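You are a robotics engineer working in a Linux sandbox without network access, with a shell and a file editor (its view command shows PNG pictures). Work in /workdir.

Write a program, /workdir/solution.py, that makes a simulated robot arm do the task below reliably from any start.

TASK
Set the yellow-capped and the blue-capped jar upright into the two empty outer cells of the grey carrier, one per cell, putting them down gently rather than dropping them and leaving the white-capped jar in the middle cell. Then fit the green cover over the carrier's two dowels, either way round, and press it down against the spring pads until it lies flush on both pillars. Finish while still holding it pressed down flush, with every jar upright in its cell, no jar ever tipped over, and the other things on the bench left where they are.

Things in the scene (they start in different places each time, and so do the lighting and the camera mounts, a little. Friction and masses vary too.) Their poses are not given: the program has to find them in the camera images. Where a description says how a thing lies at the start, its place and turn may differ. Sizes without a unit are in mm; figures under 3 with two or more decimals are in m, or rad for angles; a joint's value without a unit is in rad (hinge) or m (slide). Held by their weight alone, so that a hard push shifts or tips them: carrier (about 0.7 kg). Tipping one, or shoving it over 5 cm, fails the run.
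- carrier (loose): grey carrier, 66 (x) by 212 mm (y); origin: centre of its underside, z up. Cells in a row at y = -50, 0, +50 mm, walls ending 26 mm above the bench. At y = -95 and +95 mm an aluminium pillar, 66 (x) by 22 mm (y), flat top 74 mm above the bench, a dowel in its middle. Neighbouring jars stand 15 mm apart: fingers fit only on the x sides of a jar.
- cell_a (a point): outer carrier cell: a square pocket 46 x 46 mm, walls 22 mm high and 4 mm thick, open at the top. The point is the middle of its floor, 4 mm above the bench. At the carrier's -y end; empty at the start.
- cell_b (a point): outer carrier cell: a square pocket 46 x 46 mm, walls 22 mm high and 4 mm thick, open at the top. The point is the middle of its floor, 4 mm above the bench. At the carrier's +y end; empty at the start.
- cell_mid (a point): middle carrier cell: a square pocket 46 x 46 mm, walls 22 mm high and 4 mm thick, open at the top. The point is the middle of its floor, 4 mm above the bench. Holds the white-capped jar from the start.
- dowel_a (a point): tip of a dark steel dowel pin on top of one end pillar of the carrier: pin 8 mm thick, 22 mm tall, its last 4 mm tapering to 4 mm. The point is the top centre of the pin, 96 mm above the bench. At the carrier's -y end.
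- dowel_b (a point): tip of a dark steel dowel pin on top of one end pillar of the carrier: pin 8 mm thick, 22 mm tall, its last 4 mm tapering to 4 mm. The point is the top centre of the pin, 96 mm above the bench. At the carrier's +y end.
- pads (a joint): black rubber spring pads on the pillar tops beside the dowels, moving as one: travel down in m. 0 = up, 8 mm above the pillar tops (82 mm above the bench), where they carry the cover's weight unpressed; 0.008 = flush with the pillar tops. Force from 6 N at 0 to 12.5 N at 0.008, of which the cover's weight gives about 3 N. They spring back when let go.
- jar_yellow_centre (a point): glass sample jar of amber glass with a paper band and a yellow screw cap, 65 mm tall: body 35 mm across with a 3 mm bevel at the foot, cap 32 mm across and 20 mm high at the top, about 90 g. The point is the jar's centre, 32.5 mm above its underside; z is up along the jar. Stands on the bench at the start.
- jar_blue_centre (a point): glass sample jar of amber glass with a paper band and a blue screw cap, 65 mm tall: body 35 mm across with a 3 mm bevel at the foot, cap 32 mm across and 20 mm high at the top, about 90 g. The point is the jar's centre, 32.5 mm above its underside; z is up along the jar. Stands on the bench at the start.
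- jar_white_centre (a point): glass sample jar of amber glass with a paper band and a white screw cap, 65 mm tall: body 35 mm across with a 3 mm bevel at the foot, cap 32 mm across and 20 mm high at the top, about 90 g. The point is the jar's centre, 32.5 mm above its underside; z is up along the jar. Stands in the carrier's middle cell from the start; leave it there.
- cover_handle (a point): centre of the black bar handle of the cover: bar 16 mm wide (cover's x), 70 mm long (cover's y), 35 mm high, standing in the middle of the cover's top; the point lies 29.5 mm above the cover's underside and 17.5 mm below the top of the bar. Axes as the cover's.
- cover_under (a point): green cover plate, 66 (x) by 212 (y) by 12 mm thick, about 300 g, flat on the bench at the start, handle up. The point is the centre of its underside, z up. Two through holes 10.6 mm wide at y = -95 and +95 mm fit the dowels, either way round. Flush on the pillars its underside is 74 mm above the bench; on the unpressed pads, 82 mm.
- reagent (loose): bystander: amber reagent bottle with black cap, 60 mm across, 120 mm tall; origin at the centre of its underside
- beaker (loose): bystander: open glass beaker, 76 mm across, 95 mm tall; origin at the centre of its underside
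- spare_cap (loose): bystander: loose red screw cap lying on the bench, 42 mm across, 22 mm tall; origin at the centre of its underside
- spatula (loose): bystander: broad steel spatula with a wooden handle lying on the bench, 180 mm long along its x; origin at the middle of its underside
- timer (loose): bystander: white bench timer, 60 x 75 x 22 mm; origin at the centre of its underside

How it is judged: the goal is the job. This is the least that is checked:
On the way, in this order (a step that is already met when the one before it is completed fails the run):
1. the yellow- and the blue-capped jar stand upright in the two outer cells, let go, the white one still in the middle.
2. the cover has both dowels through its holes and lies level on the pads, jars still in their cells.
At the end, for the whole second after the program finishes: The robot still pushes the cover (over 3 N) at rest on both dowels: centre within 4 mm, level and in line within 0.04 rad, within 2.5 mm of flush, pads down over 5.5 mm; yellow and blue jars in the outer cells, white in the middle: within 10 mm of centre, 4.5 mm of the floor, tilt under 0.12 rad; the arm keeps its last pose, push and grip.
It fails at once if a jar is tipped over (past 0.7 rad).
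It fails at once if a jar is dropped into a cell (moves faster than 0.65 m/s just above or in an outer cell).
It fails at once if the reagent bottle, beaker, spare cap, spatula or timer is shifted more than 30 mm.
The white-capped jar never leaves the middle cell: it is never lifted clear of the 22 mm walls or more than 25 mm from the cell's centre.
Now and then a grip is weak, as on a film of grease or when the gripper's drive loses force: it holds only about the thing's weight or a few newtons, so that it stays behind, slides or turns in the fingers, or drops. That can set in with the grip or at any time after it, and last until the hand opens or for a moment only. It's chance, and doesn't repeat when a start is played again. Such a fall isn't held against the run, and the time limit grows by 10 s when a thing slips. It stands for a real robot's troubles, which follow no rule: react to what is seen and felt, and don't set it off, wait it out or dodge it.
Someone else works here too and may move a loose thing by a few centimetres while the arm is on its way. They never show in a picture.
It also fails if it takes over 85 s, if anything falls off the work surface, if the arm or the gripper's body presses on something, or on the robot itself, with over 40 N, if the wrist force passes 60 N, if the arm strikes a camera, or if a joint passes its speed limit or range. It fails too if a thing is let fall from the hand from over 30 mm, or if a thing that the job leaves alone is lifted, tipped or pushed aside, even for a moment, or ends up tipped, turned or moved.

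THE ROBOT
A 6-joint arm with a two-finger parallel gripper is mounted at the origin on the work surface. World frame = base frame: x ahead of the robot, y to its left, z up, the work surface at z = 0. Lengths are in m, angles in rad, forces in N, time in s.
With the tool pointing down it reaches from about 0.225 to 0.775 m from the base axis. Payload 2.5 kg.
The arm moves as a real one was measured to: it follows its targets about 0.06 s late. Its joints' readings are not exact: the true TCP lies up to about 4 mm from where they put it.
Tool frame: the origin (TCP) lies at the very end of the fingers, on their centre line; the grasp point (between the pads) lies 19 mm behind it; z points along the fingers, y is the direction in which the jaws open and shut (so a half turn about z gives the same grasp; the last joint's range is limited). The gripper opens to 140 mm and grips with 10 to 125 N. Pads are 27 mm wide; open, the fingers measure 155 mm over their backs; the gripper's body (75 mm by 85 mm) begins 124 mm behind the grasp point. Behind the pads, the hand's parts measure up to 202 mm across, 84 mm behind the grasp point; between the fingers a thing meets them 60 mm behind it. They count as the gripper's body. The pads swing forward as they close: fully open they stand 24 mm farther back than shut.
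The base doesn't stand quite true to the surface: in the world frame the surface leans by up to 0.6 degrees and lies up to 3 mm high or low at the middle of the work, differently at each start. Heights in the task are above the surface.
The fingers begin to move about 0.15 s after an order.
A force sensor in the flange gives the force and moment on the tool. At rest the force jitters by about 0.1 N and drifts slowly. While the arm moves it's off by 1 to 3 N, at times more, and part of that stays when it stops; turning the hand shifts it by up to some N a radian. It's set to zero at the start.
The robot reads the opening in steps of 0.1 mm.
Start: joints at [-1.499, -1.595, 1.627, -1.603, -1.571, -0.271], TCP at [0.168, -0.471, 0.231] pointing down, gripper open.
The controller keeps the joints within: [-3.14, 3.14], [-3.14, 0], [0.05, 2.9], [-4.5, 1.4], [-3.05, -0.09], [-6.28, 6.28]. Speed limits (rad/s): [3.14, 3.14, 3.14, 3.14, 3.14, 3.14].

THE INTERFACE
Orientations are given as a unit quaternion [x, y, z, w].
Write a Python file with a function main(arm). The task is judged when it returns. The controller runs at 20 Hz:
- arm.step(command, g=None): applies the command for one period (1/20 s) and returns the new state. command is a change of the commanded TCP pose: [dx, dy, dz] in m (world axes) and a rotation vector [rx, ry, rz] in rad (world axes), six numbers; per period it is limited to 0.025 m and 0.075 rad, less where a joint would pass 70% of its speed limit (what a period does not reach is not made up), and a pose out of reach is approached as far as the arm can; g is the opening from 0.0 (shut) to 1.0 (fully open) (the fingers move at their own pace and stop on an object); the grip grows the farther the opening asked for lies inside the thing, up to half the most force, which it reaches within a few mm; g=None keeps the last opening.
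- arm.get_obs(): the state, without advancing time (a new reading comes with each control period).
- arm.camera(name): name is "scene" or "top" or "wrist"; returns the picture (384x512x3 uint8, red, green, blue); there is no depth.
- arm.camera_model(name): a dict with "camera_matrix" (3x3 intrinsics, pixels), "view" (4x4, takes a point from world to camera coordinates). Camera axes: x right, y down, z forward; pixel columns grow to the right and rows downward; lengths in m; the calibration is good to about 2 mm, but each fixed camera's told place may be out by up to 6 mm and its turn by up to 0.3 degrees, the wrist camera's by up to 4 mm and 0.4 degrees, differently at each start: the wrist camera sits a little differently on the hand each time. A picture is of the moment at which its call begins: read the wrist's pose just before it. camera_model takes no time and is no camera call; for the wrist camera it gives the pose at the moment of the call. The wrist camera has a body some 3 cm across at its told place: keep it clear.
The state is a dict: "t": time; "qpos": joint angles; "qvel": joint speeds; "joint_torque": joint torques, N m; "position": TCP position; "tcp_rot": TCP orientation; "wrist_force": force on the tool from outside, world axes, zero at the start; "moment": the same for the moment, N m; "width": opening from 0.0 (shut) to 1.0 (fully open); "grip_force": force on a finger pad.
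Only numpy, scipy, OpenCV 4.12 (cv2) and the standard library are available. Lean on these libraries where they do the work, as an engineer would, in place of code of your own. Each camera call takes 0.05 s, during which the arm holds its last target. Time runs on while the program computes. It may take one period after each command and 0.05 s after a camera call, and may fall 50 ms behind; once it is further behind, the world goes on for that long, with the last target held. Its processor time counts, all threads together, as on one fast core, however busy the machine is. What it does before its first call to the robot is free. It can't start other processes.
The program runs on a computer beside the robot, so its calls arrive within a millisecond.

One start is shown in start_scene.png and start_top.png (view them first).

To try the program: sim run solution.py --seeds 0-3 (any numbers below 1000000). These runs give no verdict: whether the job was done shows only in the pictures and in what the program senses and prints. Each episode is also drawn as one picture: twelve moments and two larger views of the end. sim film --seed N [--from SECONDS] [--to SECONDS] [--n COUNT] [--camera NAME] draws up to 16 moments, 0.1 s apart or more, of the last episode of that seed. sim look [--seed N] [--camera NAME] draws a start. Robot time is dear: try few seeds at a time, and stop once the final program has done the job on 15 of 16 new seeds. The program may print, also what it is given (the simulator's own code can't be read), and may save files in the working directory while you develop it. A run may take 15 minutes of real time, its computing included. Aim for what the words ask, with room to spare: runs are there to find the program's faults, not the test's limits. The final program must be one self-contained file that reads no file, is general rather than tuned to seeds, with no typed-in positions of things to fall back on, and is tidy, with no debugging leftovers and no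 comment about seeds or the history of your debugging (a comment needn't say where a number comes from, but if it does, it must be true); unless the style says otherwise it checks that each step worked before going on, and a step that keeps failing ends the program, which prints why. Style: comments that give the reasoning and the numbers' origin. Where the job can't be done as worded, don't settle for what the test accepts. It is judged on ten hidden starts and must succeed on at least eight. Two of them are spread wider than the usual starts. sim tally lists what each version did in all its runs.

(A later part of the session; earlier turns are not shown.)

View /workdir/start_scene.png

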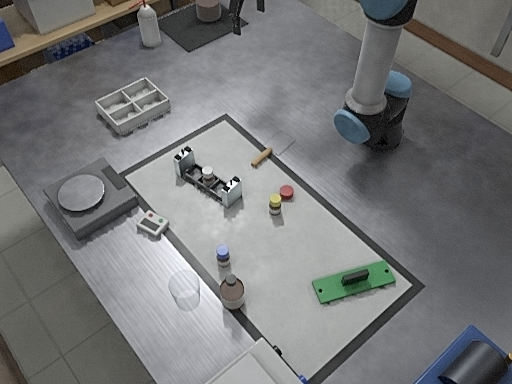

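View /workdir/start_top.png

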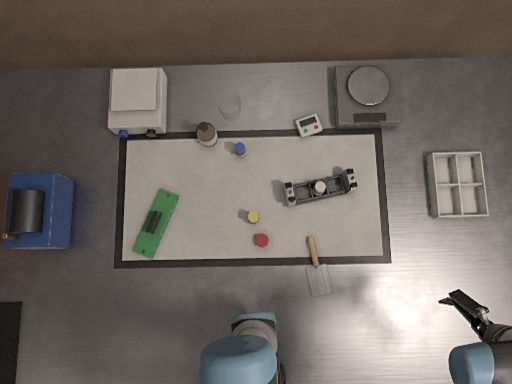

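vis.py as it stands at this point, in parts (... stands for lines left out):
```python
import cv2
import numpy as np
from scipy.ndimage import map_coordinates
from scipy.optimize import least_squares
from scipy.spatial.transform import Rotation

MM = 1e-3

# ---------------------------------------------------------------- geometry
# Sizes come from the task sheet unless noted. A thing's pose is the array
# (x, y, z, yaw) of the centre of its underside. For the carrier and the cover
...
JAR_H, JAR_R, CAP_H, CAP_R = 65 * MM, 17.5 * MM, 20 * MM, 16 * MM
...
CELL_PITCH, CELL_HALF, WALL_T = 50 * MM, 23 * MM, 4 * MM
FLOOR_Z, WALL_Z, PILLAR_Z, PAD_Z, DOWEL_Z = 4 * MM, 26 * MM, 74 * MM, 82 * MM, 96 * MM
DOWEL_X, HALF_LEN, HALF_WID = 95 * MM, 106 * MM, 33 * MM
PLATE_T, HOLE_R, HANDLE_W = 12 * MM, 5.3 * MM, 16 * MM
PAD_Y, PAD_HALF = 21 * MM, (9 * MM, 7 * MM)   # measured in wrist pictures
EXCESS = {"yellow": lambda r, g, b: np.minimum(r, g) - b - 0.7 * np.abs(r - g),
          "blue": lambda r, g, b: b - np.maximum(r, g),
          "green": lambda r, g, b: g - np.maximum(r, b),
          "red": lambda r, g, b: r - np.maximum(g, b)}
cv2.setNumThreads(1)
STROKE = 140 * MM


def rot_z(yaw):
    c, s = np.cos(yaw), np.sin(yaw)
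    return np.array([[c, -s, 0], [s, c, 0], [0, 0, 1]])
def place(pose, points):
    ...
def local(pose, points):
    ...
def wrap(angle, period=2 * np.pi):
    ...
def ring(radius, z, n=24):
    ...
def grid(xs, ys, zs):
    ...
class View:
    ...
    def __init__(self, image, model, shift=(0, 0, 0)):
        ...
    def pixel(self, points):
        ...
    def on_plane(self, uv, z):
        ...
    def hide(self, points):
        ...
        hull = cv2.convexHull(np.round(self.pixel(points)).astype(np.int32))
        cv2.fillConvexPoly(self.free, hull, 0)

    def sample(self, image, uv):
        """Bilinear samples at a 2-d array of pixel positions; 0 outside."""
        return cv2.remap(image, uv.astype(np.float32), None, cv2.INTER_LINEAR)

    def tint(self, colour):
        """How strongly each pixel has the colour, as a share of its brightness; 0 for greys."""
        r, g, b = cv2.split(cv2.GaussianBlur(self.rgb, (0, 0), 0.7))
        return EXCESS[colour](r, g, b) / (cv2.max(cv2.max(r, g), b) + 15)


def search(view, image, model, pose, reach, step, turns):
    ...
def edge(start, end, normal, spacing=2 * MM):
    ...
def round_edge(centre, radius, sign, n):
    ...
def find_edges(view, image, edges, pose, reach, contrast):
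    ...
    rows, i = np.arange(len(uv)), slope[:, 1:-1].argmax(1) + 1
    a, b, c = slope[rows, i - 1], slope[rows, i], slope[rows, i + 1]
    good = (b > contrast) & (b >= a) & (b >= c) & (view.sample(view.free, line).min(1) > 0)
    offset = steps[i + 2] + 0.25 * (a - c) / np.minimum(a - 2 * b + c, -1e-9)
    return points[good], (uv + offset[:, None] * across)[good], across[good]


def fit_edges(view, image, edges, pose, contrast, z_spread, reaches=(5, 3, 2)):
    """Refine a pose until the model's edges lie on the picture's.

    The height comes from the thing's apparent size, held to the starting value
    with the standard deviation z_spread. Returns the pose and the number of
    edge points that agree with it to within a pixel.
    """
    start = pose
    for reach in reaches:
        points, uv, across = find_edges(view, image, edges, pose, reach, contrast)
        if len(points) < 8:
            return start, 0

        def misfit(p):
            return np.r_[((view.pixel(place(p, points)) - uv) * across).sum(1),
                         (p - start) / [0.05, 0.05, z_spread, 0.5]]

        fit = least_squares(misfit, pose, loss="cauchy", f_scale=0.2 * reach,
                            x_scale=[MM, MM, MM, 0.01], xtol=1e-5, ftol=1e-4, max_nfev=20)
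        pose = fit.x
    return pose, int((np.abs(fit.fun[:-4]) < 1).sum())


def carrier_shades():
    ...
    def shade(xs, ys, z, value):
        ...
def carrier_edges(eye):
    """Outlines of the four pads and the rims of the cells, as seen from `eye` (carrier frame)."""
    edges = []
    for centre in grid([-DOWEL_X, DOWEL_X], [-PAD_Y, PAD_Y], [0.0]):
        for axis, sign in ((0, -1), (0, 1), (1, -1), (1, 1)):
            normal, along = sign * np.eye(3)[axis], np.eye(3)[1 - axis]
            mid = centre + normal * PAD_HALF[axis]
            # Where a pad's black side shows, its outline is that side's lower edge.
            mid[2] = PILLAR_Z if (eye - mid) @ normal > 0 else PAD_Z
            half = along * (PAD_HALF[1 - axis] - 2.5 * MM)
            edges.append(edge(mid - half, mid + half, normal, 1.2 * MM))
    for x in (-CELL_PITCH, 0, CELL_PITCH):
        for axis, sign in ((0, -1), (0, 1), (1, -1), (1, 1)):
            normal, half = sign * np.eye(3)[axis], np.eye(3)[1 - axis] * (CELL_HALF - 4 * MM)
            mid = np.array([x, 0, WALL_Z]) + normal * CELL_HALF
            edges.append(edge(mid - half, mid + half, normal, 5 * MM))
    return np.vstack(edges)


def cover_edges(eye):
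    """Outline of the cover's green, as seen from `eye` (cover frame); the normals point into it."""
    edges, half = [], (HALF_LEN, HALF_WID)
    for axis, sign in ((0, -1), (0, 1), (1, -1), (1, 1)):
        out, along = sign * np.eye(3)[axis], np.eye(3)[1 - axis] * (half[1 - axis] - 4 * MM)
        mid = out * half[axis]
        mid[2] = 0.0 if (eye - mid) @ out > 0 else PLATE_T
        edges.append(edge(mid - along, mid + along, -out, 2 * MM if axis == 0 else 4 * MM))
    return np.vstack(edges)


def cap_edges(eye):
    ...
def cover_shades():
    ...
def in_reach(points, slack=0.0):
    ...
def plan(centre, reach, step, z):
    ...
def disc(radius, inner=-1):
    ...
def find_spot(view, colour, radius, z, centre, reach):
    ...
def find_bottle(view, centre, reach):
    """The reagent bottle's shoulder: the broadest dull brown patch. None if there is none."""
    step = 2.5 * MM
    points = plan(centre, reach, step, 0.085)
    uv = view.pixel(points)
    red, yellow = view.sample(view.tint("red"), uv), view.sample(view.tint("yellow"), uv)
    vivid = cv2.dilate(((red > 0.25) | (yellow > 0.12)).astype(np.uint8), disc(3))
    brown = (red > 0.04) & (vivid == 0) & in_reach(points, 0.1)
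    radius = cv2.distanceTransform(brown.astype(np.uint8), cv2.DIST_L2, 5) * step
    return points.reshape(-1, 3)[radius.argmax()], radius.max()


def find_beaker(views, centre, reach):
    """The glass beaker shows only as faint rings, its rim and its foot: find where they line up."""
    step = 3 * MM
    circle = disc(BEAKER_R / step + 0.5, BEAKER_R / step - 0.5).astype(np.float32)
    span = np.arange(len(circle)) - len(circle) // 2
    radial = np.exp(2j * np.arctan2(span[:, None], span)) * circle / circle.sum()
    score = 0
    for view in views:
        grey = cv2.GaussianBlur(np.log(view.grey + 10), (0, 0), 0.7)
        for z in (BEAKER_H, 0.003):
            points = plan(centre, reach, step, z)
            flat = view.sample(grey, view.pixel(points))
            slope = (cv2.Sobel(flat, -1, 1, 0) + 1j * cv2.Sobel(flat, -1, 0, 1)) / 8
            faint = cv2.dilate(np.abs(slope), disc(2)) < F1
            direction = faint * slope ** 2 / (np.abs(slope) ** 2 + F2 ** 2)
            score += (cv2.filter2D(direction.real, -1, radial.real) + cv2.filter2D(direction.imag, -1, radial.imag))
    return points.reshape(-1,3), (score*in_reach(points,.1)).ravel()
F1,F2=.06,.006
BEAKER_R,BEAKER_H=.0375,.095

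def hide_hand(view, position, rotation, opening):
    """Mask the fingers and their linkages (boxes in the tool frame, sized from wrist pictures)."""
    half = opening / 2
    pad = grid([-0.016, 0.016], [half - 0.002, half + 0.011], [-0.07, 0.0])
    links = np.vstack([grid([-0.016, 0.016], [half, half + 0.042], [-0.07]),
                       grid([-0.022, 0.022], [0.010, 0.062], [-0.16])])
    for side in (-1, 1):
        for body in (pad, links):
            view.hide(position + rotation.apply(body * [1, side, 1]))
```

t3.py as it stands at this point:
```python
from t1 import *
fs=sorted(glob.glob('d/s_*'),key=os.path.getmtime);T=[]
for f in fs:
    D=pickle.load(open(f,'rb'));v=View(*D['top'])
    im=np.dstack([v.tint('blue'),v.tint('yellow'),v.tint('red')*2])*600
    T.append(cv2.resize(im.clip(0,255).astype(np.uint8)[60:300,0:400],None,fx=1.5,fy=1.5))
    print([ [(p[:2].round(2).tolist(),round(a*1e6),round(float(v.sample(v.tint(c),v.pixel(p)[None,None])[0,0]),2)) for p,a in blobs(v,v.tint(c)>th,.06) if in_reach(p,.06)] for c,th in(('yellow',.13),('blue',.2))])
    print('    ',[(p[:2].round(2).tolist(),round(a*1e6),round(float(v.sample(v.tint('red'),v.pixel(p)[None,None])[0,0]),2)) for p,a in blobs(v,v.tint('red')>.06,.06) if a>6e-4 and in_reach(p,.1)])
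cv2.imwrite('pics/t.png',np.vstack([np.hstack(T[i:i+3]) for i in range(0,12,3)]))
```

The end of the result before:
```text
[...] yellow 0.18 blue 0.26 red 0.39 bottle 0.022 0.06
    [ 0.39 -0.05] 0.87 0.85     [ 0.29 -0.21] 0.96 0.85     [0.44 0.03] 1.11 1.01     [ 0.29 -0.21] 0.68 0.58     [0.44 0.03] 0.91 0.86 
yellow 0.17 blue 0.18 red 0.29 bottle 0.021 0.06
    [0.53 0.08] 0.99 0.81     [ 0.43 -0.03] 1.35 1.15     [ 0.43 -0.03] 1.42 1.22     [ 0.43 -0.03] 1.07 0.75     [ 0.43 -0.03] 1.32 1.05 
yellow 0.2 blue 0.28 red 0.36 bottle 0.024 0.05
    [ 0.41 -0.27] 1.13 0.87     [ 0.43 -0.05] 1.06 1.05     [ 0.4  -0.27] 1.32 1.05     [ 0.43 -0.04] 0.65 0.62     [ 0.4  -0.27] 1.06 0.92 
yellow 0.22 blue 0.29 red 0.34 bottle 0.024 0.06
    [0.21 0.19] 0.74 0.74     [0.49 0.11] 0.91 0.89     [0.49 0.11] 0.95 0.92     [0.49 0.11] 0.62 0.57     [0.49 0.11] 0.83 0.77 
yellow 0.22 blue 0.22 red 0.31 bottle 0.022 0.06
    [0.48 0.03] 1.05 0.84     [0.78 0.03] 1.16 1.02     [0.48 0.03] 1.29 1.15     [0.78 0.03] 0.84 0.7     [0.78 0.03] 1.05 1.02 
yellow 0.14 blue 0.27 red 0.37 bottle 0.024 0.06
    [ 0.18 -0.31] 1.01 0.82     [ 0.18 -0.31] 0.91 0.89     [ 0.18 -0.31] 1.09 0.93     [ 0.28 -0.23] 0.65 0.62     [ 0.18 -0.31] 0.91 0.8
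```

```bash
cd /workdir; python3 - <<'E'
s=open('vis.py').read()
a=s.index('def find_beaker');b=s.index('def hide_hand')
s=s[:a]+s[b:]
s=s.replace('''    def tint(self, colour):''','''    def paint(self, colour):
        """The colour's excess over grey. Linear in the pixels, so blur does not shift its edges."""
        return cv2.GaussianBlur(self.rgb, (0, 0), 0.7) @ np.float32(PAINT[colour])

    def tint(self, colour):''')
s=s.replace('cv2.setNumThreads','''PAINT = {"yellow": (0.5, 0.5, -1), "blue": (-0.5, -0.5, 1), "green": (-0.5, 1, -0.5)}
cv2.setNumThreads''')
s=s.replace("from scipy.ndimage import map_coordinates\n","").replace("from scipy.spatial","from scipy.sparse.csgraph import dijkstra\nfrom scipy.spatial")
s=s.replace('''4 * MM))
    return np.vstack(edges)


def cap_edges''','''4 * MM))
    for x in (-DOWEL_X, DOWEL_X):
        out = ring(1.0, 0.0, 24)
        rim = [x, 0, 0] + HOLE_R * out
        rim[:, 2] = np.where(((eye - rim) * out).sum(1) < 0, 0.0, PLATE_T)
        edges.append(np.c_[rim, out])
    return np.vstack(edges)


def cap_edges''')
s=s.replace("return points.reshape(-1, 3)[radius.argmax()], radius.max()","return points.reshape(-1, 3)[radius.argmax()] if 0.015 < radius.max() < 0.04 else None")
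open('vis.py','w').write(s)
E
cat > ctl.py <<'E'


# ----------------------------------------------------------------------- arm
DT = 0.05
TRAVEL_Z = 0.135


class StepFailed(Exception):
    """A step's check failed; the message says what was seen or felt."""


class Hand:
    """The arm, kept pointing down, with a record of the pose it has been told to take."""

    def __init__(self, arm):
        self.arm = arm
        self.obs = arm.get_obs()
        self.forces = [self.obs["wrist_force"]]
        self.camera_shift = np.zeros(3)
        self.g = None
        self.pose = self.measured_pose()

    def measured_pose(self):
        x_axis = Rotation.from_quat(self.obs["tcp_rot"]).apply([1, 0, 0])
        near = self.obs["qpos"][0] - self.obs["qpos"][5]
        return np.r_[self.obs["position"], near + wrap(np.arctan2(x_axis[1], x_axis[0]) - near)]

    @property
    def opening(self):
        return self.obs["width"] * STROKE

    def force(self, periods=1):
        return np.mean(self.forces[-periods:], axis=0)

    def step(self, pose=None, tilt=(0, 0)):
        change = np.zeros(4) if pose is None else pose - self.pose
        self.obs = self.arm.step(np.r_[change[:3], tilt[0], tilt[1], change[3]], self.g)
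        self.pose = self.pose + change
        self.forces.append(self.obs["wrist_force"])

    def wait(self, seconds):
        for _ in range(round(seconds / DT)):
            self.step()

    def nearest_yaw(self, yaw, period=2 * np.pi):
        yaw = self.pose[3] + wrap(yaw - self.pose[3], period)
        return yaw if abs(yaw) < 5 else yaw - np.sign(yaw) * period

    def move(self, *waypoints, speed=0.35, ease=0.35, watch=None):
        path = np.vstack([self.pose, *waypoints])
        legs = np.diff(path, axis=0)
        times = np.maximum(np.linalg.norm(legs[:, :3], axis=1) / speed, np.abs(legs[:, 3]) / 1.3)
        times = np.r_[0, np.cumsum(times + 1e-6)]
        clock = np.linspace(0, times[-1], int(np.ceil(times[-1] / DT)) + 1)
        steps = np.diff([np.interp(clock, times, column) for column in path.T])
        window = np.hanning(round(ease / DT) + 2)[1:-1]
        for change in np.transpose([np.convolve(row, window / window.sum()) for row in steps]):
            self.step(self.pose + change)
            if watch:
                watch()
        self.wait(0.1)
        error = self.pose - self.measured_pose()
        if abs(error[3]) > 0.004:
            self.wait(0.2)
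            self.pose = self.measured_pose()
            self.step(path[-1])
            self.wait(0.2)

    def at_height(self, z):
        return np.r_[self.pose[:2], z, self.pose[3]]

    def rise(self, z, **how):
        if self.pose[2] < z:
            self.move(self.at_height(z), **how)

    def descend(self, z, speed, limit, watch=None):
        """Go down to z, unless something pushes back with `limit`. Returns True if it did."""
        rest = self.force(2)[2]
        pace = 0.0
        while self.pose[2] > z + 1e-6:
            pace = min(speed, pace + 0.4 * DT, np.sqrt(2 * 0.4 * (self.pose[2] - z)))
            self.step(self.at_height(max(z, self.pose[2] - pace * DT)))
            if self.force()[2] - rest > limit:
                self.step(self.at_height(self.obs["position"][2]))
                return True
            if watch:
                watch()
        self.wait(0.1)
        return self.force()[2] - rest > limit

    def set_jaws(self, opening, wait=True):
        self.g = opening / STROKE
        if wait:
            self.wait(0.25)
            for _ in range(40):
                before = self.opening
                self.step()
                if abs(self.opening - before) < 0.15 * MM:
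                    break

    def look(self):
        self.obs = self.arm.get_obs()
        model = self.arm.camera_model("wrist")
        rotation = Rotation.from_quat(self.obs["tcp_rot"])
        view = View(self.arm.camera("wrist"), model, rotation.apply(self.camera_shift))
        hide_hand(view, self.obs["position"], rotation, self.opening)
        return view

    def overview(self, name="top"):
        return View(self.arm.camera(name), self.arm.camera_model(name))


# -------------------------------------------------------------------- routes
def clearance(thing, points):
    pose, half, radius, _ = thing
    offset = (points[..., :2] - pose[:2]) @ rot_z(pose[3])[:2, :2]
    return np.linalg.norm(np.maximum(np.abs(offset) - half, 0), axis=-1) - radius


def plan_route(start, goals, things):
    nodes = [start[:2]] + [g[:2] for g in goals]
    for pose, half, radius, _ in things:
        out = ring(1.0, 0.0, 8)
        corners = np.sign(out.round(6)) * [*half, 0] + out * (radius + 0.065)
        nodes += [p[:2] for p in place(pose, corners) if in_reach(p, -0.02)]
    nodes = np.array(nodes)
    legs = nodes[None] - nodes[:, None]
    points = nodes[:, None, None] + np.linspace(0, 1, 30)[:, None] * legs[:, :, None]
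    crowding = sum((np.maximum(0, 0.055 - clearance(t, points)) / 0.015) ** 2 * min(1, t[3] / 0.06) for t in things)
    cost = np.linalg.norm(legs, axis=-1) * (1 + crowding.mean(-1)) + 0.01
    total, previous = dijkstra(cost, indices=0, return_predecessors=True)
    best = min(range(len(goals)), key=lambda i: total[1 + i] + goals[i][2])
    route = [best + 1]
    while route[0] != 0:
        route.insert(0, previous[route[0]])
    return nodes[route]


# ----------------------------------------------------------------------- job
JAR_GRIP_Z = 31 * MM
JAR_OPEN, COVER_OPEN = 54 * MM, 44 * MM
CARRY_Z = 34 * MM
PRESS = 24.0


def log(*a):
    pass


class Job:
    def __init__(self, arm):
        self.hand = Hand(arm)
        self.jars = {}
        self.loaded = {}
        self.carrier = self.cover = self.bottle = self.spare_cap = None

    # ---- finding things
    def survey(self):
        view = self.hand.overview()
        middle, reach = np.array([0.5, 0, 0, 0]), 0.42
        for colour in ("yellow", "blue"):
            spot, contrast = find_spot(view, colour, CAP_R, JAR_H - 0.005, middle, reach)
            if contrast > 0.07 and colour not in self.loaded:
                self.jars[colour] = np.r_[spot[:2], 0, 0]
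        spot, contrast = find_spot(view, "red", 0.021, 0.02, middle, reach)
        if contrast > 0.15:
            self.spare_cap = np.r_[spot[:2], 0, 0]
        spot = find_bottle(view, middle, reach)
        if spot is not None:
            self.bottle = np.r_[spot[:2], 0, 0]
        green = view.tint("green").clip(0, 0.25)
        points = plan(middle, reach + 0.1, 0.004, PLATE_T)
        share = cv2.filter2D(view.sample(green, view.pixel(points)), -1, disc(28) / disc(28).sum())
        pose = np.r_[points.reshape(-1, 3)[share.argmax()][:2], 0, 0]
        pose, _ = search(view, green, cover_shades(), pose, 0.032, 0.008, np.arange(0, np.pi, 0.1))
        pose, score = search(view, green, cover_shades(), pose, 0.01, 0.002, np.arange(-0.1, 0.11, 0.025))
        log("survey cover", pose, score, self.jars, self.bottle)
        if score > 0.8:
            self.cover = pose
        if self.carrier is None:
            grey = cv2.GaussianBlur(view.grey, (0, 0), 1.5)
            pose, _ = search(view, grey, carrier_shades(), middle, reach, 0.01, np.arange(0, np.pi, np.pi / 20))
            pose, score = search(view, grey, carrier_shades(), pose, 0.012, 0.003, np.arange(-0.15, 0.16, 0.03))
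            log("survey carrier", pose, score)
            if score > 0.7:
                self.carrier = pose

    def see_carrier(self, view, z_spread=0.001):
        grey = cv2.GaussianBlur(view.grey, (0, 0), 2)
        pose, score = search(view, grey, carrier_shades(), self.carrier, 0.052, 0.004, np.arange(-0.3, 0.31, 0.05))
        pose, score = search(view, grey, carrier_shades(), pose, 0.004, 0.002, np.arange(-0.04, 0.05, 0.02))
        pose, agree = fit_edges(view, view.grey, carrier_edges(local(pose, view.eye)), pose, 6, z_spread)
        log("carrier", pose, score, agree)
        if score < 0.65 or agree < 45:
            raise StepFailed("the carrier is not in sight")
        self.carrier = pose

    def see_jar(self, view, colour, pose, reach, z_spread=0.0005):
        spot, contrast = find_spot(view, colour, CAP_R, pose[2] + JAR_H - 0.003, pose, reach)
        pose = np.r_[spot[:2], pose[2], 0]
        pose, agree = fit_edges(view, view.paint(colour), cap_edges(local(pose, view.eye)), pose, 6, z_spread, (8, 4, 3))
        log(colour, pose, contrast, agree)
        if contrast < 0.08 or agree < 10:
            raise StepFailed(f"the {colour} cap is not in sight")
        return pose

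    def see_cover(self, view, pose, reach, turn):
        green = cv2.GaussianBlur(view.tint("green").clip(0, 0.25), (0, 0), 3)
        pose, score = search(view, green, cover_shades(), pose, reach, 0.004, np.arange(-turn, turn + 0.01, 0.04))
        pose, agree = fit_edges(view, view.paint("green"), cover_edges(local(pose, view.eye)), pose, 5, 0.02, (10, 6, 3, 2))
        log("cover", pose, score, agree)
        if score < 0.7 or agree < 50:
            raise StepFailed("the cover is not in sight")
        return pose

    def things(self, but):
        point = (0.0, 0.0)
        things = [(p, point, JAR_R, JAR_H) for colour, p in self.jars.items() if colour != but]
        things += [(self.carrier, (HALF_LEN, HALF_WID), 0.0, DOWEL_Z),
                   (self.cover, (HALF_LEN, HALF_WID), 0.0, PLATE_T),
                   (self.cover, (0.035, 0.008), 0.0, 0.047),
                   (self.bottle, point, 0.035, 0.12),
                   (self.spare_cap, point, 0.021, 0.022)]
        return [t for t in things if t[0] is not None]

    def hover(self, pose, yaw, back=0.0):
        hand = self.hand
        goal = np.r_[pose[:2], TRAVEL_Z, yaw]
        goal[:3] = place(goal, [-back, 0, 0])
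        hand.rise(TRAVEL_Z - 0.01)
        hand.move(goal)

    def calibrate(self):
        hand = self.hand
        hand.set_jaws(JAR_OPEN + 0.016, wait=False)
        seen = []
        first = hand.nearest_yaw(self.carrier[3] + np.pi / 2, np.pi)
        for yaw, back in ((first, 0.045), (None, 0.03)):
            if yaw is None:
                colour, end = self.next_jar()
                yaw = hand.nearest_yaw(self.cell(end)[3])
            goal = np.r_[self.carrier[:2], 0.16, yaw]
            goal[:3] = place(goal, [-back, 0, 0])
            hand.move(goal)
            self.see_carrier(hand.look(), 0.02)
            seen.append((self.carrier[:2], Rotation.from_quat(hand.obs["tcp_rot"]).as_matrix()[:2, :2]))
        (p1, r1), (p2, r2) = seen
        shift = np.linalg.solve(r1 - r2, p2 - p1)
        log("shift", shift)
        if np.linalg.norm(shift) > 0.009:
            raise StepFailed("the carrier moved between the two calibration pictures")
        hand.camera_shift[:2] += shift
        self.carrier[:2] += r2 @ shift

    # ---- jars
    def cell(self, end):
        """Pose of a jar standing in the cell at the carrier's end +1 or -1; its yaw faces that end."""
        return np.r_[place(self.carrier, [end * CELL_PITCH, 0, FLOOR_Z]), self.carrier[3] + (end < 0) * np.pi]

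    def next_jar(self):
        colour = min(self.jars, key=lambda c: clearance((self.carrier, (HALF_LEN, HALF_WID), 0, 0), self.jars[c]))
        ends = [end for end in (1, -1) if end not in self.loaded.values()]
        # The first jar takes the far cell unless the other jar is farther still.
        return colour, min(ends, key=lambda end: np.linalg.norm((self.cell(end) - self.jars[colour])[:2]))

    def jaw_yaw(self, colour, end, avoid):
        pads = grid([-0.014, 0, 0.014], [-0.036, -0.026, 0.026, 0.036], [0.0])
        links = grid([-0.018, 0.018], [-0.07, -0.05, 0.05, 0.07], [0.0])
        yaws = self.hand.pose[3] + np.radians(np.arange(-180, 180, 10))

        def cost(yaw):
            pose = np.r_[self.jars[colour][:3], yaw]
            gap = min(clearance(t, place(pose, part)).min() for t in self.things(colour)
                      for part, z in ((pads, 0.025), (links, 0.09)) if t[3] > z)
            return (max(0, 0.025 - gap) * 400 + abs(yaw - self.hand.pose[3]) + 1.2 * abs(wrap(yaw - self.cell(end)[3]))
                    + sum(5 * np.cos(yaw - bad) ** 2 for bad in avoid))

        return self.hand.nearest_yaw(min(yaws, key=cost))

    def pick_jar(self, colour, end):
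        hand = self.hand
        hand.set_jaws(JAR_OPEN, wait=False)
        jar = np.r_[self.jars[colour][:2], self.carrier[2], 0]
        self.hover(jar, self.jaw_yaw(colour, end, []), 0.015)
        for height in (0.095, 0.078, 0.078, 0.078):
            self.jars[colour] = jar = self.see_jar(hand.look(), colour, jar, 0.08)
            if np.linalg.norm((jar - hand.pose)[:2]) < 0.002 and hand.pose[2] < 0.11:
                break
            yaw = self.jaw_yaw(colour, end, [])
            if np.linalg.norm((jar - hand.pose)[:2]) > 0.025 or hand.pose[2] > 0.11:
                hand.rise(TRAVEL_Z - 0.01)
                hand.move(np.r_[jar[:2], hand.pose[2], yaw], np.r_[jar[:2], jar[2] + 0.08, yaw], speed=0.2)
            else:
                hand.move(np.r_[jar[:2], hand.pose[2:]], speed=0.1, ease=0.2)
        if hand.descend(jar[2] + JAR_GRIP_Z, 0.06, 5):
            raise StepFailed("the fingers met something on the way down to the jar")
        hand.set_jaws(2 * JAR_R - 0.010)
        log("grip", hand.opening, hand.obs["grip_force"])
        if abs(hand.opening - 2 * JAR_R) > 0.004:
            raise StepFailed("the fingers did not close on the jar")
        self.grip = hand.opening
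        self.held = local(hand.pose, self.see_jar(hand.look(), colour, jar, 0.02)[:3])
        log("held", self.held)

    def feel_grip(self):
        if self.hand.opening < self.grip - 0.005:
            raise StepFailed("lost")

    def check_jar(self, colour):
        hand = self.hand
        view = hand.look()
        expected = np.r_[place(hand.pose, self.held), 0]
        jar = self.see_jar(view, colour, expected, 0.03)
        log("  moved", local(hand.pose, jar[:3]) - self.held, hand.opening, hand.obs["grip_force"])
        if np.linalg.norm(jar[:2] - expected[:2]) > 0.002:
            raise StepFailed("slid")
        view.hide(place(jar, np.vstack([ring(JAR_R + 0.002, 0), ring(JAR_R + 0.002, JAR_H)])))
        return view

    def hand_for(self, pose, z):
        """The hand's pose that brings the held jar over `pose` with its underside at z."""
        yaw = self.hand.nearest_yaw(pose[3])
        return np.r_[np.r_[pose[:2], z] - rot_z(yaw) @ self.held, yaw]

    def carry_jar(self, colour, end):
        hand = self.hand
        cell = self.cell(end)
        things = self.things(colour)
        goals = [np.r_[place(cell, [0, side * d, 0])[:2], extra] for side in (-1, 1) for d, extra in ((0.09, 0), (0.065, 0.1))]
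        route = plan_route(hand.pose, [g for g in goals if in_reach(g, -0.02)], things)
        log("route", route)
        z = self.carrier[2] + CARRY_Z
        hand.move(hand.at_height(z - self.held[2]), speed=0.1, ease=0.25, watch=self.feel_grip)
        self.check_jar(colour)
        share = np.cumsum(np.linalg.norm(np.diff(route, axis=0), axis=1))
        turn = hand.nearest_yaw(cell[3]) - hand.pose[3]
        hand.move(*[np.r_[p, hand.pose[2], hand.pose[3] + turn * s / share[-1]] for p, s in zip(route[1:], share)],
                  speed=0.18, ease=0.45, watch=self.feel_grip)
        self.see_carrier(self.check_jar(colour))
        cell = self.cell(end)
        side = np.sign(local(cell, hand.pose[:3])[1])
        gate = np.r_[place(cell, [0, side * 0.055, 0]), cell[3]]
        hand.move(self.hand_for(gate, z), self.hand_for(cell, z), speed=0.12, watch=self.feel_grip)
        self.see_carrier(self.check_jar(colour))

    def place_jar(self, colour, end):
        hand = self.hand
        cell = self.cell(end)
        goal = self.hand_for(cell, cell[2])
        log("place err", goal - hand.pose)
        hand.move(np.r_[goal[:2], hand.pose[2], goal[3]], speed=0.05, ease=0.15)
        touched = hand.descend(goal[2] + 0.006, 0.035, 3) or hand.descend(goal[2] - 0.007, 0.012, 2)
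        log("touch", touched, hand.pose[2] - goal[2])
        if hand.pose[2] > goal[2] + 0.012:
            raise StepFailed("the jar met the cell's wall")
        hand.set_jaws(JAR_OPEN)

    def check_cell(self, colour, end):
        hand = self.hand
        hand.rise(0.10, speed=0.2)
        goal = np.r_[self.carrier[:2], 0.15, hand.pose[3]]
        goal[:3] = place(goal, [-0.025, 0, 0])
        hand.set_jaws(JAR_OPEN + 0.016, wait=False)
        hand.move(goal)
        view = hand.look()
        self.see_carrier(view, 0.02)
        jar = self.see_jar(view, colour, self.cell(end), 0.03)
        log("in cell", local(self.cell(end), jar[:3]))
        self.loaded[colour] = end
        del self.jars[colour]

    # ---- cover
    def pick_cover(self):
        hand = self.hand
        hand.set_jaws(JAR_OPEN + 0.016, wait=False)
        cover = np.r_[self.cover[:2], self.carrier[2], self.cover[3]]
        self.hover(cover, hand.nearest_yaw(cover[3], np.pi), 0.02)
        cover = self.see_cover(hand.look(), cover, 0.06, 0.4)
        hand.set_jaws(COVER_OPEN, wait=False)
        yaw = hand.nearest_yaw(cover[3], np.pi)
        hand.move(np.r_[cover[:2], hand.pose[2], yaw], np.r_[cover[:2], cover[2] + 0.06, yaw], speed=0.2)
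        self.see_cover(hand.look(), cover, 0.04, 0.2)
        hand.descend(cover[2] + PLATE_T + 0.008, 0.06, 5)
        hand.set_jaws(HANDLE_W + 0.008, wait=False)
        touched = hand.descend(cover[2] + PLATE_T - 0.008, 0.012, 2)
        log("plate", touched, hand.pose[2] - cover[2] - PLATE_T)
        hand.step(hand.at_height(hand.pose[2] + 0.0007))
        hand.set_jaws(HANDLE_W - 0.010)
        self.grip = hand.opening
        log("grip", hand.opening, hand.obs["grip_force"])
        self.cover_in_hand(np.r_[hand.pose[:2], cover[2], hand.pose[3]])
        hand.move(hand.at_height(hand.pose[2] + 0.015), speed=0.06, watch=self.feel_grip)
        self.cover_in_hand()

    def cover_in_hand(self, guess=None):
        hand = self.hand
        view = hand.look()
        if guess is None:
            guess = np.r_[place(hand.pose, self.held), hand.pose[3]]
        cover = self.see_cover(view, guess, 0.008, 0.0)
        self.held, self.twist = local(hand.pose, cover[:3]), cover[3] - hand.pose[3]
        log("  held", self.held, self.twist)
        view.hide(place(cover, grid([-0.109, 0.109], [-0.036, 0.036], [0, PLATE_T])))
        return view

    def fit_cover(self):
        hand = self.hand
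        z = self.carrier[2] + 0.125
        hand.move(hand.at_height(z - self.held[2]), speed=0.2, watch=self.feel_grip)
        yaw = hand.nearest_yaw(self.carrier[3], np.pi)
        over = np.r_[self.carrier[:3], yaw]
        before = self.carrier.copy()
        for dx, dy in ((-0.03, 0.13), (-0.03, 0.09), (-0.03, -0.085)):
            hand.move(self.hand_for(np.r_[place(over, [dx, dy, 0]), yaw], z), speed=0.25, watch=self.feel_grip)
            self.carrier = before.copy()
            try:
                self.see_carrier(self.cover_in_hand(), 0.002)
            except StepFailed as e:
                log(e)
            log("  diff", local(over, self.carrier[:3]), self.carrier[3] - before[3])
        self.carrier = before
        target = np.r_[self.carrier[:3], hand.nearest_yaw(self.carrier[3], np.pi) - self.twist]
        hand.move(self.hand_for(target, z), self.hand_for(target, target[2] + DOWEL_Z + 0.005), speed=0.2)
        self.cover_in_hand()
        hand.wait(0.2)
        rest = hand.force(4)
        m0 = hand.obs["moment"]
        for i in range(200):
            f = hand.force() - rest
            height = hand.pose[2] + self.held[2] - target[2]
            log(f"{height*1e3:.2f} {(hand.obs['position'][2]-hand.pose[2])*1e3:.2f}", f @ rot_z(hand.pose[3]), (hand.obs["moment"] - m0) @ rot_z(hand.pose[3]))
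            if f[2] > PRESS:
                break
            hand.step(hand.at_height(hand.pose[2] - (0.0007 if f[2] < 10 else 0.0002)))
        hand.wait(0.5)
        log(hand.force() - rest, hand.obs["moment"] - m0)
        self.cover_in_hand()


def main(arm):
    job = Job(arm)
    job.survey()
    job.calibrate()
    while job.jars:
        colour, end = job.next_jar()
        job.pick_jar(colour, end)
        job.carry_jar(colour, end)
        job.place_jar(colour, end)
        job.check_cell(colour, end)
    job.pick_cover()
    job.fit_cover()
E
cat > wrapdev.py <<'E'


import pickle as _p, time as _t, traceback as _tb
np.set_printoptions(precision=4, suppress=True, linewidth=200)
_main = main
class _Rec:
    def __init__(s, arm): s.a=arm; s.obs=[]; s.pics=[]; s.t=0
    def get_obs(s): return s.a.get_obs()
    def step(s,c,g=None):
        o=s.a.step(c,g); s.t=o['t']; s.obs.append(dict(o,cmd=c,g=g)); return o
    def camera_model(s,n): return s.a.camera_model(n)
    def camera(s,n):
        o=s.a.get_obs(); m=s.a.camera_model(n); im=s.a.camera(n); s.pics.append((n,o,im,m)); return im
def main(arm):
    global log
    r=_Rec(arm); L=[]
    def log(*a): L.append('%.2f '%r.t+' '.join(('%.4f'%x if isinstance(x,float) else str(x)) for x in a))
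    try: _main(r)
    except Exception: print(_tb.format_exc())
    finally:
        n='d/r_%07d'%(int(r.pics[0][2].sum())//1000%10**7)
        _p.dump((r.obs,r.pics),open(n+'.pkl','wb')); open(n+'.txt','w').write('\n'.join(L)+'\n'); print(n)
E
cat vis.py ctl.py wrapdev.py > dev.py; sim run dev.py --seeds 0; cat $(ls -t d/r_*.txt|head -1)
```

```text
seed 0: ran (8.32 s, 0.37 s of it while the program computed)
  peaks (forces smoothed over 0.04 s; joint_speed as a share of its limit): {'wrist_N': 9.01, 'joint_speed': 0.41}
  printed:
    Traceback (most recent call last):
      File "/workdir/dev.py", line 777, in main
        try: _main(r)
             ~~~~~^^^
      File "/workdir/dev.py", line 754, in main
        job.pick_jar(colour, end)
        ~~~~~~~~~~~~^^^^^^^^^^^^^
      File "/workdir/dev.py", line 608, in pick_jar
        raise StepFailed("the fingers did not close on the jar")
    program.StepFailed: the fingers did not close on the jar
    
    d/r_0058825
seed 0 drawn, picture: /workdir/pics/film_15_0.png
1 run
0.00 survey cover [0.492 0.212 0.    0.65 ] 0.9906 {'yellow': array([0.525 , 0.1175, 0.    , 0.    ]), 'blue': array([0.4575, 0.0325, 0.    , 0.    ])} [0.7  0.21 0.   0.  ]
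0.00 survey carrier [ 0.497  -0.124   0.      1.1666] 0.8914
2.17 carrier [ 0.4929 -0.123   0.0034  1.1861] 0.9488 201
3.87 carrier [ 0.4937 -0.1263  0.0028  1.1854] 0.9485 184
3.87 shift [0.0024 0.0003]
4.82 blue [ 0.454   0.0326  0.0028 -0.3206] 0.3656 33
5.62 blue [0.4546 0.033  0.0032 0.23  ] 0.3611 35
7.02 grip 0.0298 61.7007
```

```bash
cd /workdir; cat > show.py <<'E'
import pickle,sys,cv2,numpy as np
np.set_printoptions(precision=2,suppress=True,linewidth=200)
obs,pics=pickle.load(open(f'd/r_{sys.argv[1]}.pkl','rb'));a,b=map(float,sys.argv[2:4])
if 'o' in sys.argv[4]:
  for o in obs:
    if a<=o['t']<=b: print('%.2f'%o['t'],o['position']*1e3,o['wrist_force'],o['moment'],'w%.1f'%(o['width']*140),'gf%.1f'%o['grip_force'],'g%.1f'%((o['g'] or 0)*140))
if 'p' in sys.argv[4]:
  T=[cv2.putText(im[...,::-1].copy(),'%.2f'%o['t'],(5,20),0,.7,(0,0,255),2) for n,o,im,m in pics if a<=o['t']<=b]
  while len(T)%3: T.append(T[0]*0)
  cv2.imwrite('pics/t.png',np.vstack([np.hstack(T[i:i+3]) for i in range(0,len(T),3)]))
E
python3 show.py 0058825 5.5 9 o; sim film --seed 0 --from 6 --to 7.2 --n 4 --camera wrist
```

```text
5.52 [453.78  32.68  83.03] [ -4.82 -11.52  -0.65] [-0.37  0.15  0.12] w53.9 gf0.0 g54.0
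5.57 [453.85  32.66  82.63] [ -4.69 -11.27  -0.39] [-0.36  0.15  0.11] w53.9 gf0.0 g54.0
5.62 [453.95  32.65  82.67] [ -4.89 -10.91   0.12] [-0.36  0.16  0.12] w53.9 gf0.0 g54.0
5.72 [454.1   32.62  82.59] [ -4.27 -11.06   0.05] [-0.36  0.15  0.11] w53.9 gf0.0 g54.0
5.77 [454.18  32.61  81.6 ] [ -4.7  -10.81   0.46] [-0.34  0.17  0.11] w53.9 gf0.0 g54.0
5.82 [454.15  32.6   79.51] [ -4.72 -10.55   0.54] [-0.34  0.17  0.12] w53.9 gf0.0 g54.0
5.87 [454.14  32.6   76.62] [ -4.11 -11.07   0.57] [-0.35  0.15  0.11] w53.9 gf0.0 g54.0
5.92 [454.08  32.62  73.59] [ -4.29 -11.87   0.18] [-0.38  0.17  0.12] w53.9 gf0.0 g54.0
5.97 [454.05  32.63  70.56] [ -4.41 -11.3    0.85] [-0.36  0.18  0.12] w53.9 gf0.0 g54.0
6.02 [454.05  32.63  67.55] [ -5.   -10.24  -0.04] [-0.34  0.18  0.11] w53.9 gf0.0 g54.0
6.07 [454.04  32.63  64.54] [ -4.38 -10.32   0.2 ] [-0.34  0.16  0.11] w53.9 gf0.0 g54.0
6.12 [454.05  32.62  61.54] [ -4.76 -10.75  -0.33] [-0.35  0.17  0.12] w53.9 gf0.0 g54.0
6.17 [454.05  32.62  58.55] [ -4.63 -10.88   0.5 ] [-0.35  0.15  0.11] w53.9 gf0.0 g54.0
6.22 [454.04  32.63  55.54] [ -4.37 -12.08   0.09] [-0.38  0.14  0.12] w53.9 gf0.0 g54.0
6.27 [454.04  32.63  52.54] [ -5.12 -11.28  -0.45] [-0.35  0.16  0.12] w53.9 gf0.0 g54.0
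6.32 [454.04  32.63  49.54] [ -5.05 -10.89   0.52] [-0.35  0.18  0.11] w53.9 gf0.0 g54.0
6.37 [454.04  32.62  46.53] [ -4.48 -11.17   0.07] [-0.36  0.15  0.11] w53.9 gf0.0 g54.0
6.42 [454.04  32.63  43.54] [ -5.58 -10.98  -0.21] [-0.36  0.19  0.12] w53.9 gf0.0 g54.0
6.47 [454.05  32.63  40.54] [ -5.39 -10.94   0.36] [-0.35  0.19  0.11] w53.9 gf0.0 g54.0
6.52 [454.02  32.63  37.6 ] [ -5.06 -11.29  -0.4 ] [-0.35  0.17  0.11] w53.9 gf0.0 g54.0
6.57 [453.97  32.63  35.32] [ -5.26 -11.25  -1.09] [-0.35  0.18  0.11] w53.9 gf0.0 g54.0
6.62 [453.85  32.67  34.22] [ -4.9  -10.41  -0.37] [-0.34  0.18  0.12] w53.9 gf0.0 g54.0
6.67 [453.9   32.65  34.08] [ -4.74 -10.75   0.02] [-0.35  0.16  0.11] w53.9 gf0.0 g54.0
6.72 [453.99  32.63  34.15] [ -4.94 -10.64   0.06] [-0.34  0.16  0.1 ] w53.9 gf0.0 g25.0
6.77 [454.02  32.63  34.2 ] [ -4.82 -10.64  -0.  ] [-0.34  0.17  0.11] w53.9 gf0.0 g25.0
6.82 [454.03  32.63  34.21] [ -4.78 -10.4   -0.2 ] [-0.34  0.17  0.11] w53.9 gf0.0 g25.0
6.87 [454.03  32.62  34.22] [ -4.99 -10.41  -0.28] [-0.33  0.18  0.11] w44.1 gf0.0 g25.0
6.92 [454.06  32.62  34.25] [-9.47 -9.6  19.23] [-0.11  1.61  0.11] w32.1 gf27.7 g25.0
6.97 [454.52  32.52  34.7 ] [ -5.56 -10.75   6.33] [-0.35  0.31  0.11] w29.8 gf61.6 g25.0
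7.02 [454.52  32.52  34.7 ] [ -5.26 -10.66   6.7 ] [-0.34  0.3   0.12] w29.8 gf61.7 g25.0
picture: /workdir/pics/part_0_0.png
```

View /workdir/pics/part_0_0.png

View /workdir/pics/film_15_0.png

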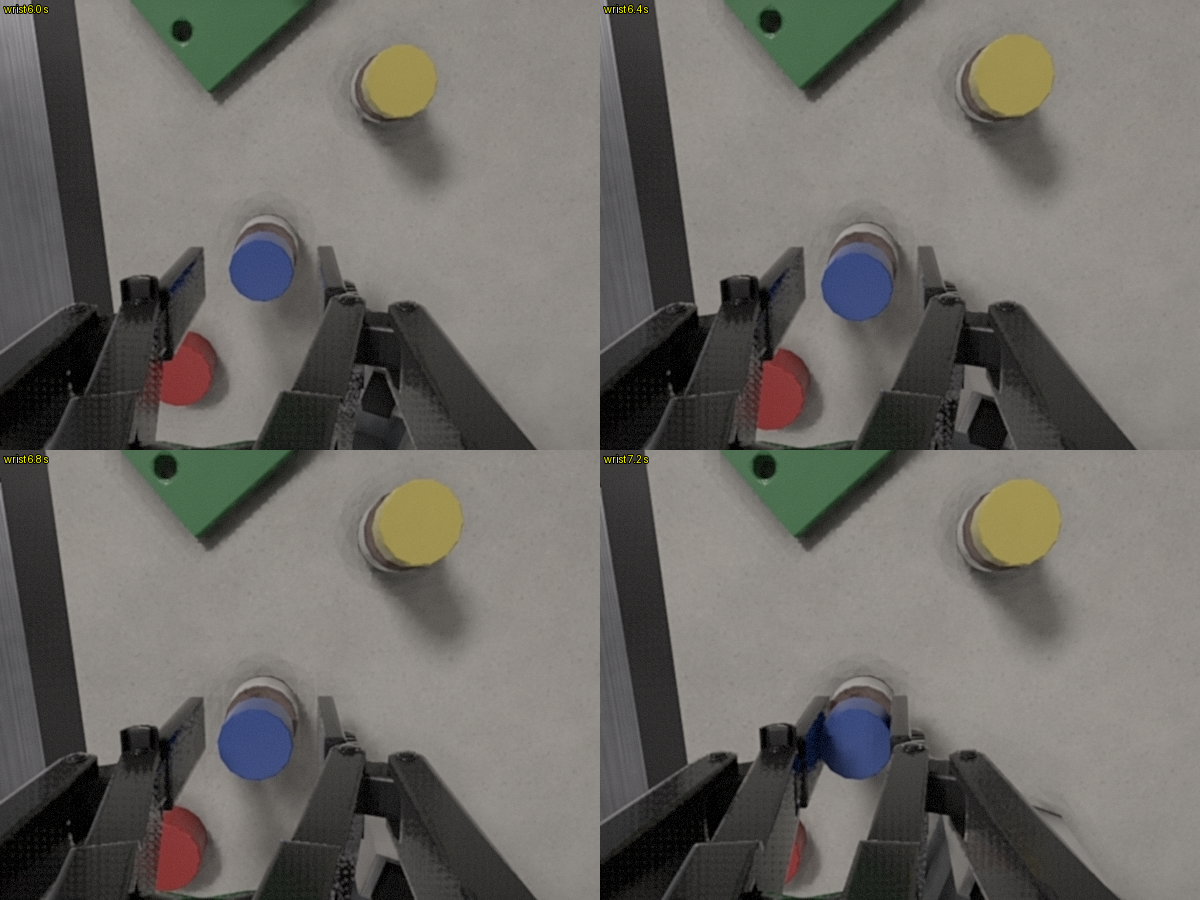

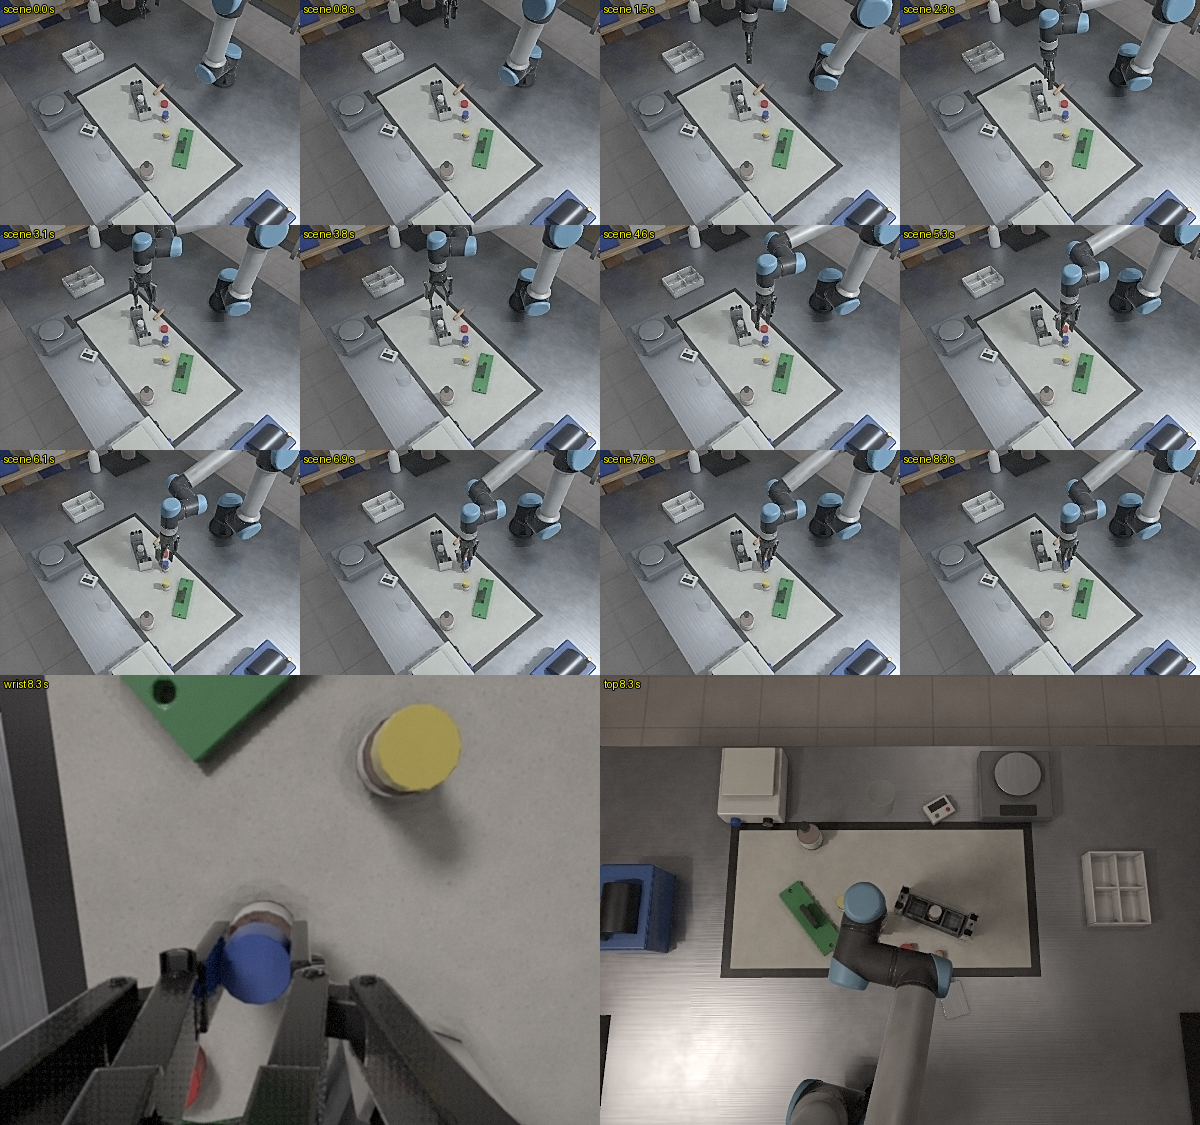

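```bash
cd /workdir; python3 - <<'E'
s=open('vis.py').read()
s=s.replace("z_spread, reaches=(5, 3, 2))","z_spread, reaches=(5, 3, 2), yaw_spread=0.5)").replace("z_spread, 0.5]","z_spread, yaw_spread]")
open('vis.py','w').write(s)
s=open('ctl.py').read()
s=s.replace("(8, 4, 3))","(8, 4, 3), 0.001)")
s=s.replace("    def look(self):",'''    def grip(self, size):
        for opening in np.arange(self.opening, size - 0.016, -0.003):
            self.g = max(opening, 0) / STROKE
            self.step()
        self.set_jaws(max(size - 0.016, 0))

    def look(self):''')
s=s.replace("hand.set_jaws(2 * JAR_R - 0.010)","hand.grip(2 * JAR_R)").replace("hand.set_jaws(HANDLE_W - 0.010)","hand.grip(HANDLE_W)")
s=s.replace("abs(hand.opening - 2 * JAR_R) > 0.004","not 0.025 < hand.opening < 0.038")
open('ctl.py','w').write(s)
E
cat vis.py ctl.py wrapdev.py > dev.py; sim run dev.py --seeds 0; cat $(ls -t d/r_*.txt|head -1)
```

```text
seed 0: ran (9.49 s, 0.44 s of it while the program computed)
  peaks (forces smoothed over 0.04 s; joint_speed as a share of its limit): {'wrist_N': 5.75, 'joint_speed': 0.41}
  printed:
    Traceback (most recent call last):
      File "/workdir/dev.py", line 783, in main
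        try: _main(r)
             ~~~~~^^^
      File "/workdir/dev.py", line 760, in main
        job.pick_jar(colour, end)
        ~~~~~~~~~~~~^^^^^^^^^^^^^
      File "/workdir/dev.py", line 616, in pick_jar
        self.held = local(hand.pose, self.see_jar(hand.look(), colour, jar, 0.02)[:3])
                                     ~~~~~~~~~~~~^^^^^^^^^^^^^^^^^^^^^^^^^^^^^^^^
      File "/workdir/dev.py", line 518, in see_jar
        raise StepFailed(f"the {colour} cap is not in sight")
    program.StepFailed: the blue cap is not in sight
    
    d/r_0058825
seed 0 drawn, picture: /workdir/pics/film_16_0.png
1 run
0.00 survey cover [0.492 0.212 0.    0.65 ] 0.9906 {'yellow': array([0.525 , 0.1175, 0.    , 0.    ]), 'blue': array([0.4575, 0.0325, 0.    , 0.    ])} [0.7  0.21 0.   0.  ]
0.00 survey carrier [ 0.497  -0.124   0.      1.1666] 0.8914
2.24 carrier [ 0.4929 -0.123   0.0035  1.1853] 0.9487 201
3.94 carrier [ 0.4938 -0.1263  0.0027  1.1855] 0.9480 184
3.94 shift [0.0024 0.0003]
4.89 blue [ 0.4525  0.0293 -0.0164 -0.    ] 0.3657 33
5.84 blue [ 0.4531  0.0263 -0.0164  0.    ] 0.3772 20
6.19 blue [ 0.453   0.0266 -0.0163 -0.    ] 0.3808 22
8.14 grip 0.0317 61.1347
8.14 blue [ 0.4523  0.0269 -0.0163  0.    ] 340282346638528859811704183484516925440.0000 9
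```

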